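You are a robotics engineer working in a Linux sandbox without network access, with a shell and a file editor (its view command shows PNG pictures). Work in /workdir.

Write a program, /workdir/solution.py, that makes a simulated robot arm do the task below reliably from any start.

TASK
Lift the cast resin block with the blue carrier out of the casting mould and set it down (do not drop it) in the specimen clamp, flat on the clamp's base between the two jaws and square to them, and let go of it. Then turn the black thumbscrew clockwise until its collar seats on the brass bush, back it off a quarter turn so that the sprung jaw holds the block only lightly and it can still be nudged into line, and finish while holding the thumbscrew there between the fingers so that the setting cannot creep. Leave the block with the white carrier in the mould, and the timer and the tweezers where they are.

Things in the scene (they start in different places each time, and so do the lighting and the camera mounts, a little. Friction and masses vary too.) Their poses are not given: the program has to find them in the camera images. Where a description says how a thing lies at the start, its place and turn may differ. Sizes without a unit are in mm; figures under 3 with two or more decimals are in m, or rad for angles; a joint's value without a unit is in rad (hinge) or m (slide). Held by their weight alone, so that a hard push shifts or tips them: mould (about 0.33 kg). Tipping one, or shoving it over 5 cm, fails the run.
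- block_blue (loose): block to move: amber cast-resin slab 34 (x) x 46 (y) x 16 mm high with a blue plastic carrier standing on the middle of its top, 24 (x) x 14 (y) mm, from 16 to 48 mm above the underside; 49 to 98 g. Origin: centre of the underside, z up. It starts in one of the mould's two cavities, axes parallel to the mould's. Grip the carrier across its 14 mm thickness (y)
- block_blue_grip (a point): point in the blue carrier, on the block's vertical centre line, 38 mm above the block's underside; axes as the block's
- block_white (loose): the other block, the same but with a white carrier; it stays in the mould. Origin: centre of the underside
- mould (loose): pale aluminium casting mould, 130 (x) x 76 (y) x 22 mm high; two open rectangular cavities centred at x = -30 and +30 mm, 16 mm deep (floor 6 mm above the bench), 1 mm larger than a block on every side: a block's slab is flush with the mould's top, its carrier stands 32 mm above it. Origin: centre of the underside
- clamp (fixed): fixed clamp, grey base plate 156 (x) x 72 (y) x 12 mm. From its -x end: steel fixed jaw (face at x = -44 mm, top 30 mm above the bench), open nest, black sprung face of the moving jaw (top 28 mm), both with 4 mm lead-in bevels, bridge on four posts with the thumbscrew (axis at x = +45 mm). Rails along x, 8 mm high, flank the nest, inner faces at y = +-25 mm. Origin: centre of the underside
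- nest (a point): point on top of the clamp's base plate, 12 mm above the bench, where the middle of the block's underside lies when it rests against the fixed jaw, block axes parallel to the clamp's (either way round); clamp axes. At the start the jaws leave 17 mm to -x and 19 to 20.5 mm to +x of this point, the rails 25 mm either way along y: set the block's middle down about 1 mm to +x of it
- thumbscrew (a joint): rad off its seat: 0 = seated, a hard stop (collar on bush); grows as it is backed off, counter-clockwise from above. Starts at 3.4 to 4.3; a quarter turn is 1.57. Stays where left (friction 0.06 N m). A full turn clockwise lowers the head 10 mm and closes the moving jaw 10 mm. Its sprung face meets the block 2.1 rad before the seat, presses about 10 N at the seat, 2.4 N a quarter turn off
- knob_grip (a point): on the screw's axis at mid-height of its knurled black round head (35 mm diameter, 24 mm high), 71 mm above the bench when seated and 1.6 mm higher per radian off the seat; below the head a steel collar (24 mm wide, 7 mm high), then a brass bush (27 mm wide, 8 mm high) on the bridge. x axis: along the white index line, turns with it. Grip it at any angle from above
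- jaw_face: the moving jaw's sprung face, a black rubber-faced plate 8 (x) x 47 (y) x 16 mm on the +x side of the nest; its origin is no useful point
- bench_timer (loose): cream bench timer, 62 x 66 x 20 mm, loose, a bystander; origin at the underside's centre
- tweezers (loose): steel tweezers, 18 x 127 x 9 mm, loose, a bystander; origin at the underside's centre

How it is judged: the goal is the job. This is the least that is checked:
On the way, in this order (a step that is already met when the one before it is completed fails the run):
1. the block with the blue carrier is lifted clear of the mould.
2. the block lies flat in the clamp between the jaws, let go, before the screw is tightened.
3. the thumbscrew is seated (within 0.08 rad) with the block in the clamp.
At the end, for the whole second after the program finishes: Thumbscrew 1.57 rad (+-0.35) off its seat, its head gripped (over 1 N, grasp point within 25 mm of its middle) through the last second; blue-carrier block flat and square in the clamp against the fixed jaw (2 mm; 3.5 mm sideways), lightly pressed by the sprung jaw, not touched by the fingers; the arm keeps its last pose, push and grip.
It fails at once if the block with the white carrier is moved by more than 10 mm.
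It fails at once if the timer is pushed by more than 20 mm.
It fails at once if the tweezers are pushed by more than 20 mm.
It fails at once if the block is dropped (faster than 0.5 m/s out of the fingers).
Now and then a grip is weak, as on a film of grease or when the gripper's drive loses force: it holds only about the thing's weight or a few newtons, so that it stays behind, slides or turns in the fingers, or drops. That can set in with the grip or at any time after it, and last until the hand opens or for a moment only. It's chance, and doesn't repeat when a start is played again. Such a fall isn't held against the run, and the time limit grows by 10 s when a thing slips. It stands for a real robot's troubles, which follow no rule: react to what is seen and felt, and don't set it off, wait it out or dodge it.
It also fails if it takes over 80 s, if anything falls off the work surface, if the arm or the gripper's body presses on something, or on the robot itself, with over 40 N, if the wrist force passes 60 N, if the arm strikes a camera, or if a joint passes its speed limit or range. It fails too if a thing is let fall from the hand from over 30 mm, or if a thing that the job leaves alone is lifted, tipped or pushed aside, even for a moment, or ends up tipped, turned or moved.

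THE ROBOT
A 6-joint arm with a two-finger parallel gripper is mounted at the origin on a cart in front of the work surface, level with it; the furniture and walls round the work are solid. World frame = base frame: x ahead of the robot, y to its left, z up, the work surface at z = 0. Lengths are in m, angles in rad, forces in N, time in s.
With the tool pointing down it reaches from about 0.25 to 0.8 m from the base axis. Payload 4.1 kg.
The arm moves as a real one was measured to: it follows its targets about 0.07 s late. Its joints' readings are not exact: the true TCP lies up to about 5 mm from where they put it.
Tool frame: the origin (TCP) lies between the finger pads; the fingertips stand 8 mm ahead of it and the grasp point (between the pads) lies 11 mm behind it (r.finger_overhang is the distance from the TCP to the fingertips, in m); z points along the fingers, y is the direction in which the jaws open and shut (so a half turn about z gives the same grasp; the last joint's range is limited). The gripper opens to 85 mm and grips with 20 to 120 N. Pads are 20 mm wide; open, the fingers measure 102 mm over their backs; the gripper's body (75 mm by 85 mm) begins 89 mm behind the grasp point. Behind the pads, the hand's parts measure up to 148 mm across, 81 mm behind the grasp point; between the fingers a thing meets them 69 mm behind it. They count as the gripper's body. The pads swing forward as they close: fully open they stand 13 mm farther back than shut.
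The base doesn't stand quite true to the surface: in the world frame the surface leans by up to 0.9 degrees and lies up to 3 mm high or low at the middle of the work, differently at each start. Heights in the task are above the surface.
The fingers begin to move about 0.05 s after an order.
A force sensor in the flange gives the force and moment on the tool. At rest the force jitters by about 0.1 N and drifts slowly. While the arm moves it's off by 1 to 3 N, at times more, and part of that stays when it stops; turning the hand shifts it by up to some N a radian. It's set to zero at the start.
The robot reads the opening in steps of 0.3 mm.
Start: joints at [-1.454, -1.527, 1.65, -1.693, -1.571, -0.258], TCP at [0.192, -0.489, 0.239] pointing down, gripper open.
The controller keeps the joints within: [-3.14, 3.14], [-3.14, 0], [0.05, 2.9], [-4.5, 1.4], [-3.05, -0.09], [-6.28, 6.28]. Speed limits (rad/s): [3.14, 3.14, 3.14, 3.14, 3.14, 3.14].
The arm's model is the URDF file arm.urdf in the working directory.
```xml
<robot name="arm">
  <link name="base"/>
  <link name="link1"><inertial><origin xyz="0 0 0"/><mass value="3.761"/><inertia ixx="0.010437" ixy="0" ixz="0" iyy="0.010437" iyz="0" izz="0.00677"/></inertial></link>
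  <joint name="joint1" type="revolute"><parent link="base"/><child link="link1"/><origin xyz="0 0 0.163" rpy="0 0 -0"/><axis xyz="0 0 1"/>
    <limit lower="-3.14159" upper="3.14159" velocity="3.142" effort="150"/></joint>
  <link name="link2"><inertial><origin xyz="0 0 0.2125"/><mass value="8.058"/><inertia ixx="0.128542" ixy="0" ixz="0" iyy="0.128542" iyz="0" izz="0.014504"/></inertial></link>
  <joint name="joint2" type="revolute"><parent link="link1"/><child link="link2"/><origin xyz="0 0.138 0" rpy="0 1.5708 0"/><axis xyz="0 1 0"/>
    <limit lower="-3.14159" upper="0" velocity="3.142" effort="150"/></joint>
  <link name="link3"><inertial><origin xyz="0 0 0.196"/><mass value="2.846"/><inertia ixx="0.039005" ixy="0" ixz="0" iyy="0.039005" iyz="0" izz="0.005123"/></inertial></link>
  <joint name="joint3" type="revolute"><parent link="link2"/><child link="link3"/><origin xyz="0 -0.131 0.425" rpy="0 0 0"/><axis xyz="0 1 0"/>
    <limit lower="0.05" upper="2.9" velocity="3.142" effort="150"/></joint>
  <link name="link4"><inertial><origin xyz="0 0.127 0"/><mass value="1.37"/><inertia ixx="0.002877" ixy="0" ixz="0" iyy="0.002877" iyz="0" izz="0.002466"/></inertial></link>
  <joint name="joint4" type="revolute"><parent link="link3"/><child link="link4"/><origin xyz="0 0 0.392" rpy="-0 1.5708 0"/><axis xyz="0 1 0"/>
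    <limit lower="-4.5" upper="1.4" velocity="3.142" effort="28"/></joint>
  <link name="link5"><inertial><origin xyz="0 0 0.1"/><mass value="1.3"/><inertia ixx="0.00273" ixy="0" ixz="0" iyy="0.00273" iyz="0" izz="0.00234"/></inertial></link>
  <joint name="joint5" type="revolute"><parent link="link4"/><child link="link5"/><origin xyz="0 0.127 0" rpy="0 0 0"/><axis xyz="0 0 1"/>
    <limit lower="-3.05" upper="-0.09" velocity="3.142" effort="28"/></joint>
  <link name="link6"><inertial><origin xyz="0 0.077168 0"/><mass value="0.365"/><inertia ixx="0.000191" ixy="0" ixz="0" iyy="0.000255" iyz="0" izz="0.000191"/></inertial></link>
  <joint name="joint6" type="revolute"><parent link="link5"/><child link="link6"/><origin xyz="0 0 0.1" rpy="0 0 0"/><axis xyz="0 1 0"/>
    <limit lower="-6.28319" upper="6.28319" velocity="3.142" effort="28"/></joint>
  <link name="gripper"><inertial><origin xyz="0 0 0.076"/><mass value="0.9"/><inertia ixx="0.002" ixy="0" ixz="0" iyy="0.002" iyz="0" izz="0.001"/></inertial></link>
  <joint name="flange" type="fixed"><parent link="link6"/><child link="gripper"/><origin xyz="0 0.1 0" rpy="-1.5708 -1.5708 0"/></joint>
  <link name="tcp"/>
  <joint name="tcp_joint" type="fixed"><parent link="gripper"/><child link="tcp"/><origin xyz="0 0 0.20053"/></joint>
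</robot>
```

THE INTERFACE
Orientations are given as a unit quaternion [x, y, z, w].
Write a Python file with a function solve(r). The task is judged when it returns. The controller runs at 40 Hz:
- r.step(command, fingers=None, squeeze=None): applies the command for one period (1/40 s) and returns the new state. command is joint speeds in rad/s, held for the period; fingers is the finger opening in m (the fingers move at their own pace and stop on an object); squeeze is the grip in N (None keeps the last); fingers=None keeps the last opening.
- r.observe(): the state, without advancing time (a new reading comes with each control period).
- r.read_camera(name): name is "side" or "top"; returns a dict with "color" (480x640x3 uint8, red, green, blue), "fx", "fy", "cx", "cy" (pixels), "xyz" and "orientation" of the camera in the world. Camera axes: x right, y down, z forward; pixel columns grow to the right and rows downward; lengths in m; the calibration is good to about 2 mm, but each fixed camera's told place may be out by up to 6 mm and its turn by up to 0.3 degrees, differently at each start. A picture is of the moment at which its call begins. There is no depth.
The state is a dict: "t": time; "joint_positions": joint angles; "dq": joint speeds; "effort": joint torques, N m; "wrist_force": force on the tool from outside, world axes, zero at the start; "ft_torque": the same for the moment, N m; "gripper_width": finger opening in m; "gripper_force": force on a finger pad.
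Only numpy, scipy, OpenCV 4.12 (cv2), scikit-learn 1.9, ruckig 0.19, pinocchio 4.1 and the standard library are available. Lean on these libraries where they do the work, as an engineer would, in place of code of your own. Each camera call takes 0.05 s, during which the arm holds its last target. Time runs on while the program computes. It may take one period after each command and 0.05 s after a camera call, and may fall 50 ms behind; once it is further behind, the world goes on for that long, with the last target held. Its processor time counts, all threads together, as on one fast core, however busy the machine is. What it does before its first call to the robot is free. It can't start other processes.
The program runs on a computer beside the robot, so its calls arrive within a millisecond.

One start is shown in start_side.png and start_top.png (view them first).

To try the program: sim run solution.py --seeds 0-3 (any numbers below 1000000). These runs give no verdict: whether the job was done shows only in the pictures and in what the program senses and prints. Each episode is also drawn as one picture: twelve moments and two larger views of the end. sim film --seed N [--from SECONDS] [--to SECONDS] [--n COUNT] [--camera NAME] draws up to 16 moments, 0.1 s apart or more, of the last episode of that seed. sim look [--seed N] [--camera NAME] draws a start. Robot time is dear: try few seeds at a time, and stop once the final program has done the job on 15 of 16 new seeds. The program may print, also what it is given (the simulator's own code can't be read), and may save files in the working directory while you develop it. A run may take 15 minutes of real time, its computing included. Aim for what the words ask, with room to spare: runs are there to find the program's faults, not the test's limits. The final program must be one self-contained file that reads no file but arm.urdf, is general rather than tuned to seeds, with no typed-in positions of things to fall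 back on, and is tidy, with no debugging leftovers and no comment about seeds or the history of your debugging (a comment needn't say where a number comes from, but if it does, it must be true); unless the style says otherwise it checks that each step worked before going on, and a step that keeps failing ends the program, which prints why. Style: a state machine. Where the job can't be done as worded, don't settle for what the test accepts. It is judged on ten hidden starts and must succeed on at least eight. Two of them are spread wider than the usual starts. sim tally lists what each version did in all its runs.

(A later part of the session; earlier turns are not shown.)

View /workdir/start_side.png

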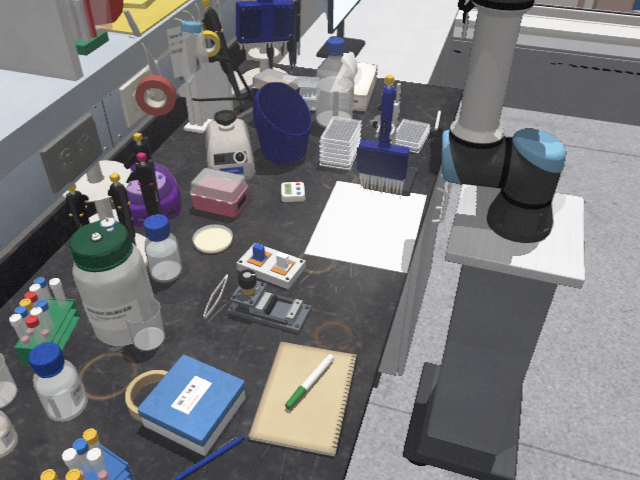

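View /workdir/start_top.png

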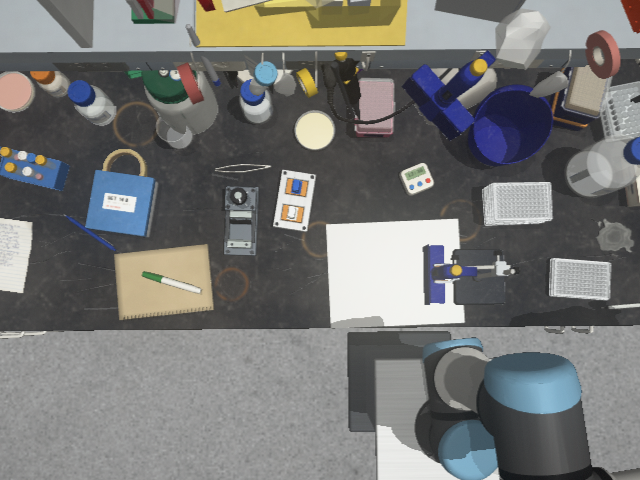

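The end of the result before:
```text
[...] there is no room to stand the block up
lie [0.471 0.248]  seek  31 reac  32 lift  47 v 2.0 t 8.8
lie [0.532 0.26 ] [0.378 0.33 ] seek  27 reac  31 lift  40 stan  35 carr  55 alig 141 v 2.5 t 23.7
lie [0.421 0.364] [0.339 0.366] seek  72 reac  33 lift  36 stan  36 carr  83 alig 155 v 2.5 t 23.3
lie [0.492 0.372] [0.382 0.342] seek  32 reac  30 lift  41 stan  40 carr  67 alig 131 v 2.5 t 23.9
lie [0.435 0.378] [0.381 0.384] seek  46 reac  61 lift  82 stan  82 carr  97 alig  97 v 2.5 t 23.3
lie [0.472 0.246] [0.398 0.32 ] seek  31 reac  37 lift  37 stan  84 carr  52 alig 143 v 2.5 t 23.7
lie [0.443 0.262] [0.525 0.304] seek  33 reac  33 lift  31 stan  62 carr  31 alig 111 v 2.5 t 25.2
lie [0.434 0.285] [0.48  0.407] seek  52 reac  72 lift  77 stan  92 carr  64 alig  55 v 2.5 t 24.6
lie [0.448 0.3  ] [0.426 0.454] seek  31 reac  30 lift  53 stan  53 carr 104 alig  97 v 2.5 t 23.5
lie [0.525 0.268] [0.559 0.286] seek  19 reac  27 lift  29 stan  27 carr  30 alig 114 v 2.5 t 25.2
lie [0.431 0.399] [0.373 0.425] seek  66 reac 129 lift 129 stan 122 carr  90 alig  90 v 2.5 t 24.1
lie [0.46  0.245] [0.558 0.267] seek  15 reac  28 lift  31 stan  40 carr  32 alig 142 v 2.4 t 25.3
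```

```bash
cd /workdir; python3 dev/dry.py | cut -c1-200 | tail -12; cat dev/p1_vision.py dev/p2_arm.py dev/p3_job.py dev/drop.py dev/wrap.py > dev/run_drop.py; sim run dev/run_drop.py --seeds 103 | grep -v -e search -e '0.00 ring' -e ' > '
```

```bash
cd /workdir; cat dev/p1_vision.py dev/p2_arm.py dev/p3_job.py | grep -v DBG > solution.py; wc solution.py; awk 'length>120{print FILENAME":"FNR}' solution.py; sed -n '1,75p' solution.py; sed -n '/^# -* job/,$p' solution.py
```

```text
124 [0.539 0.326] [0.557 0.22 ] -0.08  0.00 appr  33 touc  33 cent  32 reac  17 lift  17 carr  31 alig  66 inse  58 rele  33 reac  33 grip  32 seat  32 back  33 v 2.1 t 24.5
127 [0.591 0.403] [0.505 0.211]  0.08 -0.32 appr  34 touc  34 cent  37 reac  21 lift  21 carr  30 alig  32 inse  32 rele  32 reac  34 grip  29 tigh  47 seat  36 back  36 hold  42 v 2.2 t 28.3
128 [0.481 0.379] [0.507 0.182]  0.10  0.00 appr  70 touc  70 cent  70 reac  21 lift  21 carr  31 alig 110 inse 101 rele  70 reac  70 grip  82 seat  85 back  87 v 2.1 t 24.4
129 [0.472 0.436] [0.562 0.191] -0.08  0.00 appr  73 touc  79 cent  79 reac  13 lift  13 carr  28 alig 142 inse 136 rele  79 reac  79 grip  89 seat  89 back  89 v 2.2 t 25.3
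133 [0.473 0.439] [0.496 0.175]  0.14  0.00 appr  73 touc  78 cent  78 reac  19 lift  22 carr  33 alig 112 inse 109 rele  78 reac  78 grip  88 seat  88 back  88 v 2.0 t 24.9
134 [0.413 0.39 ] [0.496 0.209]  0.10  0.00 appr  73 touc 125 cent 112 reac  22 lift  22 carr  33 alig 113 inse 109 rele 109 reac 114 grip 112 seat 110 back 110 v 2.1 t 24.4
137 [0.449 0.393] [0.568 0.206] -0.10  0.00 appr  73 touc 102 cent 102 reac  13 lift  12 carr  26 alig 113 inse 109 rele 102 reac 102 grip 112 seat 110 back 110 v 2.2 t 25.3
138 [0.537 0.44 ] [0.386 0.339] -0.00  0.00 appr  35 touc  35 cent  36 reac  36 lift  52 carr  66 alig  90 inse  91 rele  35 reac  35 grip  36 seat  36 back  36 v 2.1 t 24.3
139 [0.442 0.41 ] [0.499 0.181]  0.12  0.00 appr  73 touc 109 cent 109 reac  22 lift  22 carr  31 alig 132 inse 124 rele 109 reac 109 grip 118 seat 117 back 117 v 2.0 t 25.5
900 [0.615 0.4  ] [0.579 0.206] -0.14 -0.36 appr  31 touc  31 cent  28 reac  11 lift  11 carr  23 alig  33 inse  67 rele  31 reac  31 grip  12 tigh  34 seat  19 back  19 hold  31 v 2.2 t 28.0
901 [0.6  0.35] [0.49  0.154]  0.10 -0.32 appr  32 touc  32 cent  21 reac  15 lift  15 carr  30 alig  22 inse  22 rele  32 reac  32 grip  18 tigh  18 seat   2 back   2 hold  18 v 2.2 t 29.0
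902 [0.58 0.3 ] [0.39  0.424] -0.00 -0.18 appr  33 touc  33 cent  29 reac  29 lift 127 carr  46 alig  46 inse  48 rele  33 reac  33 grip  24 tigh  28 seat  23 back  23 hold  32 v 2.1 t 27.2
seed 103: ran (67.2 s, 1.7 s of it while the program computed)
  peaks (forces smoothed over 0.04 s; joint_speed as a share of its limit): {'wrist_N': 21.08, 'joint_speed': 0.79}
  printed:
       0.00 [0.4663 0.4806 0.0887] 0.0784 3.5538 [0.5667 0.1991 0.006 ] -0.1347
       5.12 knob lean 0.0
       9.94 closed 0.0339 19.8529 [-0.2944  0.2602 -0.0426] [0.4643 0.4797 0.0664]
       13.74 closed 0.0339 19.8879 [ 0.5729 -0.1589  0.2628] [0.4671 0.4741 0.0676]
       13.74 offset [ 0.0008 -0.0066 -0.0008]
       13.92 grip [ 0.5667  0.1991  0.0368 -0.1347 -0.0134 -0.0991] 0.0129
       18.62 closed 0.0112 47.7211 [ 0.4917 -0.4363  1.4489] [0.5669 0.199  0.0371]
    22.0 s, carry: the block slipped out of the fingers; going to seek_block
       25.07 found [0.5796 0.279  0.0281] 3.0286 [-0.0259  0.9027 -0.4296] 16.3994 0.9862
       26.63 in nest [ 168.1676 -209.8605   16.0794] 2.0148 -0.1914
       26.63 grip [ 0.5837  0.3113  0.016   1.4494 -0.6287  0.0488] 0.0378
       32.01 closed 0.0204 44.9549 [-0.0277  0.462   1.4728] [0.5837 0.3113 0.0163]
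       33.16 stand [ 0.3696  0.393   0.03   -1.1547 -0.9604 -0.4244]
       42.79 found [0.3675 0.3995 0.0009] 0.426 [ 0.0039 -0.029   0.9996] 17.8614 0.9809
       44.58 in nest [-33.8588 -73.1309 -11.1315] 0.0292 0.3476
       44.58 grip [ 0.367   0.4003  0.0309  0.426  -0.0248 -0.0156] 0.1084
       48.88 closed 0.0112 48.4896 [-0.0151  0.8115  1.7901] [0.3671 0.4006 0.0314]
       50.70 swing -0.0589 0.9597
       50.70 held [ 0.4123 -0.     -0.9281] [ 0. -0.  0.]
       53.08 down True [0.4936 0.112  0.5146] [ 0.5865 -0.2341  8.4144]
       53.85 rail [0.0412 1.513  2.0145]
       54.75 down [-0.0252 -0.9254  0.3682] [0.4607 0.1468 3.8636]
       56.55 match 0.9775
       56.55 in nest [-0.4554 -1.4072  0.0021] 0.0166 -0.03
       59.38 closed 0.0326 46.1712 [-1.3386 -1.075   2.8685] [0.4663 0.4807 0.0661]
       63.75 seat 3.5953 3.5538 [-0.9626 -3.506   0.4269 -0.1105  0.0446  0.7164]
       65.60 ring 2.0 84.2432 3.4131
       65.75 match 0.9875
       65.75 in nest [-0.9246 -1.3156  0.0048] 0.0252 0.0006
    Done: block in the clamp, thumbscrew held 1.60 rad off its seat.
    log 588578
seed 103 drawn, picture: /workdir/pics/film_25_103.png
1 run
```

```text
 1149  6284 53129 solution.py
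solution.py:387
solution.py:461
solution.py:509
solution.py:720
solution.py:987
"""Move the blue-carrier block from the mould to the clamp and set the thumbscrew.

Things are found by fitting box-and-cylinder models to the camera pictures. The
arm is then tied to the pictures by touching the (fixed) thumbscrew, so that all
later work is done in one frame: the top camera's, with the bench at z = 0.
The job itself is the state machine in class Job. Units are m, rad, N and s,
except in the part lists of the models, which are in mm.
"""
from collections import Counter, namedtuple
from itertools import product

import cv2
import numpy as np
import pinocchio as pin
import ruckig
from scipy.ndimage import distance_transform_edt, maximum_filter
from scipy.sparse.csgraph import shortest_path
from scipy.spatial.distance import cdist
from scipy.spatial.transform import Rotation

MM = 0.001
DT = 1 / 40
UP = np.array([0.0, 0.0, 1.0])

SCREW_X = 45 * MM                               # screw axis, clamp frame
SCREW_LEAD = 10 * MM / (2 * np.pi)              # per radian
KNOB_TOP = 83 * MM                              # when seated
KNOB_WIDTH = 35 * MM
SCREW_START = 3.85                              # middle of the starting range
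QUARTER_TURN = np.pi / 2
NEST = np.array([-27, 0, 12]) * MM              # clamp frame
CAVITY = np.array([30, 0, 6]) * MM              # mould frame, +x towards the blue block
CARRIER_SIZE = (24 * MM, 14 * MM)               # along the block's x and y
JAW_HEIGHT = 18 * MM                            # above the nest
RAIL_PLAY = 2 * MM                              # of the block, to either side

SWING_RADIUS, SWING_HEIGHT = 0.41, 0.42         # of the hand's way round the base
HOVER_HEIGHT = 0.112                            # TCP, with the fingertips above the knob
CARRY_HEIGHT = 0.09                             # TCP, with the block above the white carrier
DRAW_OUT = 18 * MM                              # lift that frees a block from its cavity
GRIP_HEIGHT = 30 * MM                           # TCP above the block's underside
KNOB_GRIP_DEPTH = 23 * MM                       # TCP below the knob's top
KNOB_ENTRY_DEPTH = 16 * MM                      # the same, where the hand starts to straighten up
LEANING_STROKE = 2.3                            # longest turn of the knob with a leaning hand
PAD_HALF_WIDTH = 10 * MM
SENSOR_LEVER = 0.31                             # measured: moment per newton of side force on the pads
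YIELD_RATE = 0.0007                             # m/s per newton when giving way
SEAT_TORQUE = 0.25                              # N m
LIGHT_SQUEEZE, SQUEEZE = 20, 45
GRIP_STIFFNESS = 16                             # N m/rad, roughly, of the grip on the knob
TOPPLED = 0.45                                  # tilt from which a block is stood up before it is carried
INSERT_TRIES = np.array([(0, 0), (0, -3.5), (0, 3.5), (-3, 0), (3, 0)]) * MM
MAX_FAILURES = 5                                # of any one step

# Keep-out capsules (end, end, radius) round the room's fixed fittings, measured from camera pictures.
KEEP_OUT = [
    ((0.333, 0.047, 0.100), (0.333, 0.047, 0.336), 0.012),      # pipette stand
    ((0.333, 0.050, 0.290), (0.335, -0.067, 0.260), 0.018),
    ((0.280, 0.055, 0.160), (0.385, 0.055, 0.160), 0.025),
    ((0.603, 0.208, 0.325), (0.636, 0.245, 0.530), 0.010),      # things hung on the shelf's edge
    ((0.565, 0.060, 0.390), (0.610, 0.115, 0.390), 0.030),
    ((0.565, 0.060, 0.450), (0.610, 0.115, 0.450), 0.030),
    ((0.615, 0.250, 0.460), (0.615, 0.490, 0.460), 0.025),
    ((0.612, 0.250, 0.510), (0.612, 0.490, 0.510), 0.025),
    ((0.690, 0.150, 0.025), (0.740, 0.150, 0.025), 0.055),      # tip boxes
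    ((0.460, 0.690, 0.000), (0.540, 0.680, 0.000), 0.055),
    ((0.665, 0.600, 0.000), (0.665, 0.600, 0.060), 0.035),      # beaker and bottles
    ((0.725, 0.578, 0.000), (0.725, 0.578, 0.170), 0.070),
    ((0.725, 0.418, 0.000), (0.725, 0.418, 0.110), 0.035),
]
LINK_RADIUS = 0.04
CLEARANCE = 0.03                                # wanted from the keep-out capsules


# ------------------------------------------------------------------ geometry
# ----------------------------------------------------------------------- job

def plan_grip(block, yaw, lean):
    """The hand's frame for gripping the carrier, the width gripped, and the block's pose in the hand.

    A standing block is gripped along its own axis, the way round that is nearer to the given yaw.
    A toppled one is gripped from above, on whichever faces of the carrier stand upright.
    In both cases the hand is then leaned about the line between the pads.
    """
    if tilt_of(block) <= TOPPLED:
        quarters = 2 * int(abs(wrap(yaw_of(block) - yaw)) > QUARTER_TURN)
        height, pitch = GRIP_HEIGHT + 8 * MM * abs(lean), lean
    else:
        quarters = min(range(4), key=lambda n: (block * pose(yaw=n * QUARTER_TURN)).rotation[2, 0])
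        height, pitch = 36 * MM, TOPPLED - tilt_of(block) + lean
    block = block * pose(yaw=quarters * QUARTER_TURN)
    hand = block * pose(UP * height) * turned([0, pitch, 0])
    hand = pose(UP * max(0, 16 * MM - hand.translation[2])) * hand      # fingertips off the bench
    return hand, CARRIER_SIZE[1 - quarters % 2], hand.actInv(block)


def knob_goal(top, yaw, lean):
    """The goal for gripping the knob, with the hand leaned about the line between the pads."""
    return np.array([*top - UP * KNOB_GRIP_DEPTH, yaw, -lean * np.sin(yaw), lean * np.cos(yaw)])


class StepFailed(Exception):
    """A step's check did not pass; recovery is the state to go on from, or None if there is none."""

    def __init__(self, reason, recovery):
        super().__init__(reason)
        self.recovery = recovery


class Job:
    """The state machine. A state does one step, checks it, and returns the next state or raises StepFailed.

    survey > approach > touch_knob > centre_on_knob > reach_block > grip_block > lift > carry > align
    > insert > release > reach_knob > grip_knob > seat > back_off > confirm.
    A hand that has to lean away from the shelf also goes through tighten and hold_in_view.
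    A lost block leads to seek_block and a new grasp, and to stand_block_up if it has toppled.
    A slip on the knob leads to let_go_of_knob and a new grip.
    """

    def __init__(self, r):
        self.r, self.arm = r, Arm(r)
        self.failures = Counter()
        self.clamp = self.mould = self.block = None     # poses
        self.held = None                                # the block's pose in the hand
        self.screw = None                               # angle off the seat
        self.side_shift = None
        self.overview = None                            # latest top view without the arm in it
        self.viewing_yaw = None                         # lets the side camera look between the fingers
        self.knob_lean = 0                              # of the hand on the knob, if the shelf is in the way

    def run(self):
        state = self.survey
        while state:
            name = state.__name__
            try:
                state = state()
            except StepFailed as failure:
                self.failures[name] += 1
                state = failure.recovery if self.failures[name] < MAX_FAILURES else None
                outcome = f"going to {state.__name__}" if state else "giving up"
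                print(f"{self.arm.state['t']:.1f} s, {name}: {failure}; {outcome}")

    # What the states share

    @property
    def knob(self):
        return knob_frame(self.clamp, self.screw).translation

    @property
    def stroke(self):
        """How far the next grip is to turn the screw in. A leaning hand swings round with it, so it takes two."""
        return self.screw / 2 if self.knob_lean and self.screw > LEANING_STROKE else self.screw

    @property
    def knob_yaw(self):
        """The yaw to grip the knob at. Upright, the viewing yaw is reached on backing off; leaning, on each stroke."""
        return self.viewing_yaw + self.stroke - (0 if self.knob_lean else QUARTER_TURN)

    @property
    def white_block(self):
        return apply(self.mould, CAVITY * [-1, 1, 1])

    @property
    def nest(self):
        """Where the block is to be set down, taken the way round that needs less turn of the hand."""
        return pose(apply(self.clamp, NEST + [MM, 0, 0]), wrap(yaw_of(self.clamp), np.pi))

    def scenery(self):
        return clamp_parts(self.clamp, self.screw) + mould_parts(self.mould)

    def top_view(self):
        return View(self.r.read_camera("top"))

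    def side_view(self):
        self.arm.rest(0.1)
        return View(self.r.read_camera("side"), self.side_shift)

    def in_nest(self, block):
        error = self.nest.actInv(block)
        return (np.all(np.abs(error.translation) < np.array([3.5, 4, 3]) * MM)
                and tilt_of(error) < 0.12 and abs(wrap(yaw_of(error), np.pi)) < 0.15)

    def seen_in_nest(self):
        matcher = BlockFit([self.side_view()], self.nest, 8, self.scenery())
        block = matcher.fit(self.nest, free=(0, 1, 3, 4, 5), rounds=4)
        return matcher.match(block) > 0.6 and self.in_nest(block)

    def check_held(self):
        if self.arm.empty():
            raise StepFailed("the block slipped out of the fingers", self.seek_block)

    def withdraw(self):
        """Raise the hand above everything on the clamp and the mould, first leaning out from under the shelf."""
        arm = self.arm
        rise = HOVER_HEIGHT - arm.goal[2]
        if rise > MM:
            end = arm.leaned_clear(np.r_[apply(arm.frame, UP * rise / arm.frame.rotation[2, 2]), arm.goal[3:]])
            if end[5] < arm.goal[5]:
                arm.move(np.r_[0.8 * arm.goal[:3] + 0.2 * end[:3], end[3:]])
            arm.move(end)

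    def hover_over_knob(self, yaw):
        self.arm.move(self.arm.leaned_clear([*self.knob[:2], HOVER_HEIGHT, yaw, 0, 0]), speed=0.4)

    def turn_knob(self, angle, spin, stop):
        """Turn counter-clockwise by the angle, following the thread."""
        top, yaw = self.arm.goal[:3] + UP * KNOB_GRIP_DEPTH, self.arm.goal[3]
        helix = [knob_goal(top + UP * SCREW_LEAD * turn, yaw + turn, self.knob_lean)
                 for turn, in profile([0], [angle], [spin], [4])]
        return self.arm.follow(helix, give=(1, 1, 0.5), stop=stop)

    def close_on_knob(self, yaw, squeeze, top):
        """Turn the open fingers round the knob to the yaw and grip; True if the grip is firm."""
        self.arm.move(knob_goal(top, yaw, self.knob_lean))
        return self.arm.close_on(KNOB_WIDTH, squeeze) and self.arm.firm()

    # Finding things, and tying the arm to the pictures

    def survey(self):
        top, side_shot = self.top_view(), self.r.read_camera("side")
        self.clamp, self.screw = find_clamp(top)
        if self.clamp is None:
            raise StepFailed("the clamp is not to be seen", self.survey)
        self.side_shift = side_camera_shift(View(side_shot), self.clamp, self.screw)
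        side = View(side_shot, self.side_shift)
        self.mould = find_mould(top, side)
        if self.mould is None:
            raise StepFailed("the mould with the blue-carrier block is not to be seen", self.survey)
        self.block = self.mould * pose(CAVITY)
        sight = self.knob - side.eye
        self.viewing_yaw = np.arctan2(sight[1], sight[0])
        return self.approach

    def approach(self):
        arm = self.arm
        arm.fingers = 0
        arm.swing(np.arctan2(self.knob[1], self.knob[0]), self.viewing_yaw)
        self.hover_over_knob(self.viewing_yaw)
        yaws = self.viewing_yaw + np.linspace(-0.1, LEANING_STROKE, 4)
        self.knob_lean = arm.best_lean(lambda lean: [knob_goal(self.knob, yaw, lean) for yaw in yaws])
        return self.touch_knob

    def touch_knob(self):
        """The shut fingertips on the knob's top give the arm's error in height."""
        arm = self.arm
        touched = arm.press_down(4, 30 * MM)
        if touched:
            tips = self.r.finger_overhang + PAD_HALF_WIDTH * np.sin(tilt_of(arm.frame))
            arm.relocate(UP * (arm.position[2] - tips - self.knob[2]))
        self.withdraw()
        if not touched:
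            raise StepFailed("the knob is not under the fingers", self.touch_knob)
        return self.centre_on_knob

    def centre_on_knob(self):
        """Two light grips at right angles give the arm's error across the bench."""
        arm = self.arm
        for turn in (0, QUARTER_TURN):
            arm.open(KNOB_WIDTH + 40 * MM)
            arm.move_to_height(min(arm.goal[2], self.knob[2] - KNOB_ENTRY_DEPTH))
            if not self.close_on_knob(self.viewing_yaw + turn, LIGHT_SQUEEZE, np.r_[arm.goal[:2], self.knob[2]]):
                raise StepFailed("the fingers did not close on the knob", self.centre_on_knob)
        arm.relocate((arm.position - self.knob) * [1, 1, 0])
        arm.open(KNOB_WIDTH + 15 * MM)
        return self.reach_block

    # Moving the block

    def reach_block(self):
        arm = self.arm

        def grip_and_lift(lean):
            hand, _, _ = plan_grip(self.block, yaw_of(self.nest), lean)
            return goal_of(hand), goal_of(pose(UP * DRAW_OUT) * hand)

        hand, self.grip_width, self.held = plan_grip(self.block, yaw_of(self.nest), arm.best_lean(grip_and_lift))
        if arm.clearance(goal_of(hand)) < 0:
            raise StepFailed("the room's fittings keep the arm from the block", None)
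        axis = hand.rotation[:, 2]
        hover = goal_of(hand * pose(UP * (HOVER_HEIGHT - hand.translation[2]) / axis[2]))
        self.withdraw()
        arm.fingers = self.grip_width + 20 * MM
        if tilt_of(hand) > 0.2:
            arm.move(arm.leaned_clear([*hover[:4], 0, 0]))
        arm.move(arm.leaned_clear(hover))
        arm.move(goal_of(hand * pose(UP * 32 * MM)))
        short = arm.feel_along(-axis, 32 * MM, speed=0.035, force=5)
        if short > 8 * MM:
            raise StepFailed("the fingers met something on the way to the carrier", self.seek_block)
        if short:
            arm.move_by(axis * 2 * MM)
        return self.grip_block

    def grip_block(self):
        arm = self.arm
        if not arm.close_on(self.grip_width, SQUEEZE):
            arm.open(self.grip_width + 20 * MM)
            raise StepFailed("the carrier is not between the fingers", self.seek_block)
        if not arm.firm():
            arm.open(self.grip_width + 20 * MM)
            raise StepFailed("the grip on the carrier is weak", self.grip_block)
        return self.lift

    def lift(self):
        arm = self.arm
        arm.move_by(UP * DRAW_OUT, speed=0.05, give=(1, 1, 0), stop=lambda: arm.push[2] < -12)
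        if arm.push[2] < -12:
            arm.open(arm.width + 20 * MM)
            raise StepFailed("the block is caught on something", self.seek_block)
        arm.move(arm.leaned_clear([*arm.goal[:2], CARRY_HEIGHT, *arm.goal[3:]]), speed=0.15, stop=arm.empty)
        self.check_held()
        return self.stand_block_up if tilt_of(self.block) > TOPPLED else self.carry

    def carry(self):
        arm = self.arm
        way = route(arm.goal[:3], np.array([*self.nest.translation[:2], arm.goal[2]]),
                    [(self.knob, 0.065), (self.white_block, 0.048)])
        if way is None:
            raise StepFailed("there is no clear way to the clamp", None)
        for point in way:
            arm.move(arm.leaned_clear([*point, yaw_of(self.nest), 0, 0]), speed=0.25, stop=arm.empty)
            self.check_held()
        return self.align

    def align(self):
        """See how the block now sits in the fingers and bring it square just above the jaws."""
        arm = self.arm
        side = self.side_view()
        self.check_held()
        held = see_in_hand(side, arm.frame, self.held, self.scenery())
        if held is None:
            raise StepFailed("the block is not to be seen in the fingers", self.align)
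        slid = np.linalg.norm(held.translation - self.held.translation)
        if slid > 5 * MM:
            print(f"{arm.state['t']:.1f} s, align: the block has slid {slid / MM:.0f} mm in the fingers; allowing for it")
        self.held = held
        x, y = INSERT_TRIES[self.failures["insert"]]
        arm.move(goal_of(self.nest * pose([x, y, JAW_HEIGHT + 5 * MM]) * held.inverse()), stop=arm.empty)
        self.check_held()
        return self.insert

    def insert(self):
        """Lower the block between the jaws; meeting a rail from the side shows that it went right down."""
        arm = self.arm
        across, above_jaws = self.nest.rotation[:, 1], arm.goal[2]
        landed = arm.press_down(8, JAW_HEIGHT + 13 * MM)
        self.check_held()
        arm.move_to_height(arm.position[2] + 1.5 * MM, give=(1, 1, 0))
        if not arm.feel_along(across, 2 * RAIL_PLAY + 2 * MM, speed=0.008, force=2):
            arm.move_to_height(above_jaws + 10 * MM, speed=0.06, give=(1, 1, 0))
            raise StepFailed("the block did not go down between the rails", self.align)
        arm.move_by(-across * (RAIL_PLAY + 0.3 * MM))
        if not arm.press_down(3, 12 * MM):
            arm.open(CARRIER_SIZE[1] + 20 * MM)
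            raise StepFailed("the fingers slid down the carrier", self.seek_block)
        return self.release

    def release(self):
        if not self.arm.open(CARRIER_SIZE[1] + 20 * MM):
            raise StepFailed("the fingers did not open", self.release)
        self.withdraw()
        self.hover_over_knob(self.knob_yaw)
        if not self.seen_in_nest():
            raise StepFailed("the block does not look flat and square in the clamp", self.seek_block)
        return self.reach_knob

    # Getting a lost block back

    def seek_block(self):
        """Swing the arm out of the top camera's way and look for the block with both cameras."""
        arm = self.arm
        last = arm.goal[:3].copy()
        self.withdraw()
        arm.swing(0, 0)
        side = self.side_view()
        self.overview = self.top_view()
        block = find_block(self.overview, side, self.scenery(), last)
        arm.swing(np.arctan2(last[1], last[0]), 0)
        if block is None:
            raise StepFailed("the block is not to be seen", self.seek_block)
        self.block = block
        return self.reach_knob if self.in_nest(block) else self.reach_block

    def standing_goal(self):
        """The hand's goal for standing the block on bare bench, leaned over to the robot's left; None if no room."""
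        for spot in bare_bench(self.overview, self.block.translation)[::4]:
            if not (0.4 < np.linalg.norm(spot) < 0.66 and self.arm.clearance([*spot[:2], GRIP_HEIGHT, 0, 0, 0]) > 0.02):
                continue
            for askew in (0, -0.4):
                yaw = np.arctan2(spot[1], spot[0]) - QUARTER_TURN + askew
                goal = goal_of(pose(spot + UP * GRIP_HEIGHT, yaw) * turned([0, -min(tilt_of(self.held), 1.05), 0]))
                wrist = apply(pose(spot, yaw), [-0.15, 0, 0])
                if (self.arm.clearance(goal) > 0.02 and miss_distance(spot, wrist, self.knob) > 0.1
                        and miss_distance(spot, wrist, self.white_block) > 0.09
                        and miss_distance(self.nest.translation, self.knob, spot) > 0.08):
                    return goal
        return None

    def stand_block_up(self):
        """Lean the hand over until the toppled block is nearly upright, and let it settle on the bench."""
        arm = self.arm
        standing = self.standing_goal()
        if standing is None:
            raise StepFailed("there is no room to stand the block up", None)
        height = HOVER_HEIGHT + 25 * MM
        for goal in (arm.leaned_clear([*arm.goal[:2], height, arm.goal[3], 0, 0]),
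                     [*standing[:2], height, *standing[3:]], [*standing[:2], 60 * MM, *standing[3:]]):
            arm.move(goal, stop=arm.empty)
            self.check_held()
        landed = arm.press_down(4, 35 * MM)
        arm.open(CARRIER_SIZE[0] + 25 * MM)
        if not landed:
            raise StepFailed("the bench was not felt under the block", self.seek_block)
        return self.seek_block

    # Setting the thumbscrew

    def reach_knob(self):
        arm = self.arm
        self.withdraw()
        arm.open(KNOB_WIDTH + 20 * MM)
        self.hover_over_knob(self.knob_yaw)
        if arm.feel_along(-UP, HOVER_HEIGHT - self.knob[2] + KNOB_ENTRY_DEPTH, speed=0.04, force=6):
            raise StepFailed("the fingers met something on the way to the knob", self.reach_knob)
        return self.grip_knob

    def grip_knob(self):
        if not self.close_on_knob(self.knob_yaw, SQUEEZE, self.knob):
            raise StepFailed("there is no firm grip on the knob", self.let_go_of_knob)
        return self.tighten if self.stroke < self.screw else self.seat

    def tighten(self):
        """A stroke that ends short of the seat."""
        stroke = self.stroke
        if not self.turn_knob(-stroke, 1.3, lambda: not self.arm.firm()):
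            raise StepFailed("the grip on the knob weakened", self.let_go_of_knob)
        self.screw -= stroke
        return self.let_go_of_knob

    def seat(self):
        """Turn clockwise, the last part slowly, until the hard stop is felt."""
        arm = self.arm

        def stopped():
            return arm.twist > SEAT_TORQUE or not arm.firm()

        if self.turn_knob(-max(0, self.screw - 0.3), 1.3, stopped):
            self.turn_knob(-0.6, 0.3, stopped)
        arm.rest(0.2)
        if arm.twist < 0.8 * SEAT_TORQUE:
            raise StepFailed("the fingers slipped before the seat was felt", self.let_go_of_knob)
        self.screw = 0
        return self.back_off

    def back_off(self):
        wind_up = self.arm.twist / GRIP_STIFFNESS
        self.screw = QUARTER_TURN
        if not self.turn_knob(QUARTER_TURN + wind_up, 1.2, lambda: not self.arm.firm()):
            raise StepFailed("the grip on the knob weakened", self.let_go_of_knob)
        return self.hold_in_view if self.knob_lean else self.confirm

    def hold_in_view(self):
        """Take a fresh grip on the knob, without turning it, that leaves its index line in view."""
        self.arm.open(KNOB_WIDTH + 20 * MM)
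        if not self.close_on_knob(self.viewing_yaw, SQUEEZE, self.knob):
            raise StepFailed("there is no firm grip on the knob", self.hold_in_view)
        return self.confirm

    def confirm(self):
        screw = read_screw(self.side_view(), self.clamp)
        if screw is None:
            raise StepFailed("the knob's index line is not to be seen", self.confirm)
        if abs(screw - QUARTER_TURN) > 0.2:
            raise StepFailed(f"the screw stands {screw:.2f} rad off its seat", self.let_go_of_knob)
        if not self.seen_in_nest():
            raise StepFailed("the block no longer looks flat and square in the clamp", self.confirm)
        self.arm.rest(0.1)
        if not self.arm.firm():
            raise StepFailed("the grip on the knob weakened", self.hold_in_view)
        print(f"Done: block in the clamp, thumbscrew held {screw:.2f} rad off its seat.")
        return None

    def let_go_of_knob(self):
        """Open the fingers and read where the screw has got to, before gripping it afresh."""
        arm = self.arm
        arm.open(KNOB_WIDTH + 20 * MM)
        arm.move(knob_goal(self.knob, self.viewing_yaw, self.knob_lean))
        screw = read_screw(self.side_view(), self.clamp)
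        if screw is None:
            raise StepFailed("the knob's index line is not to be seen", self.grip_knob)
        self.screw = max(0, screw)
        return self.grip_knob


def solve(r):
    cv2.setNumThreads(1)
    Job(r).run()
```

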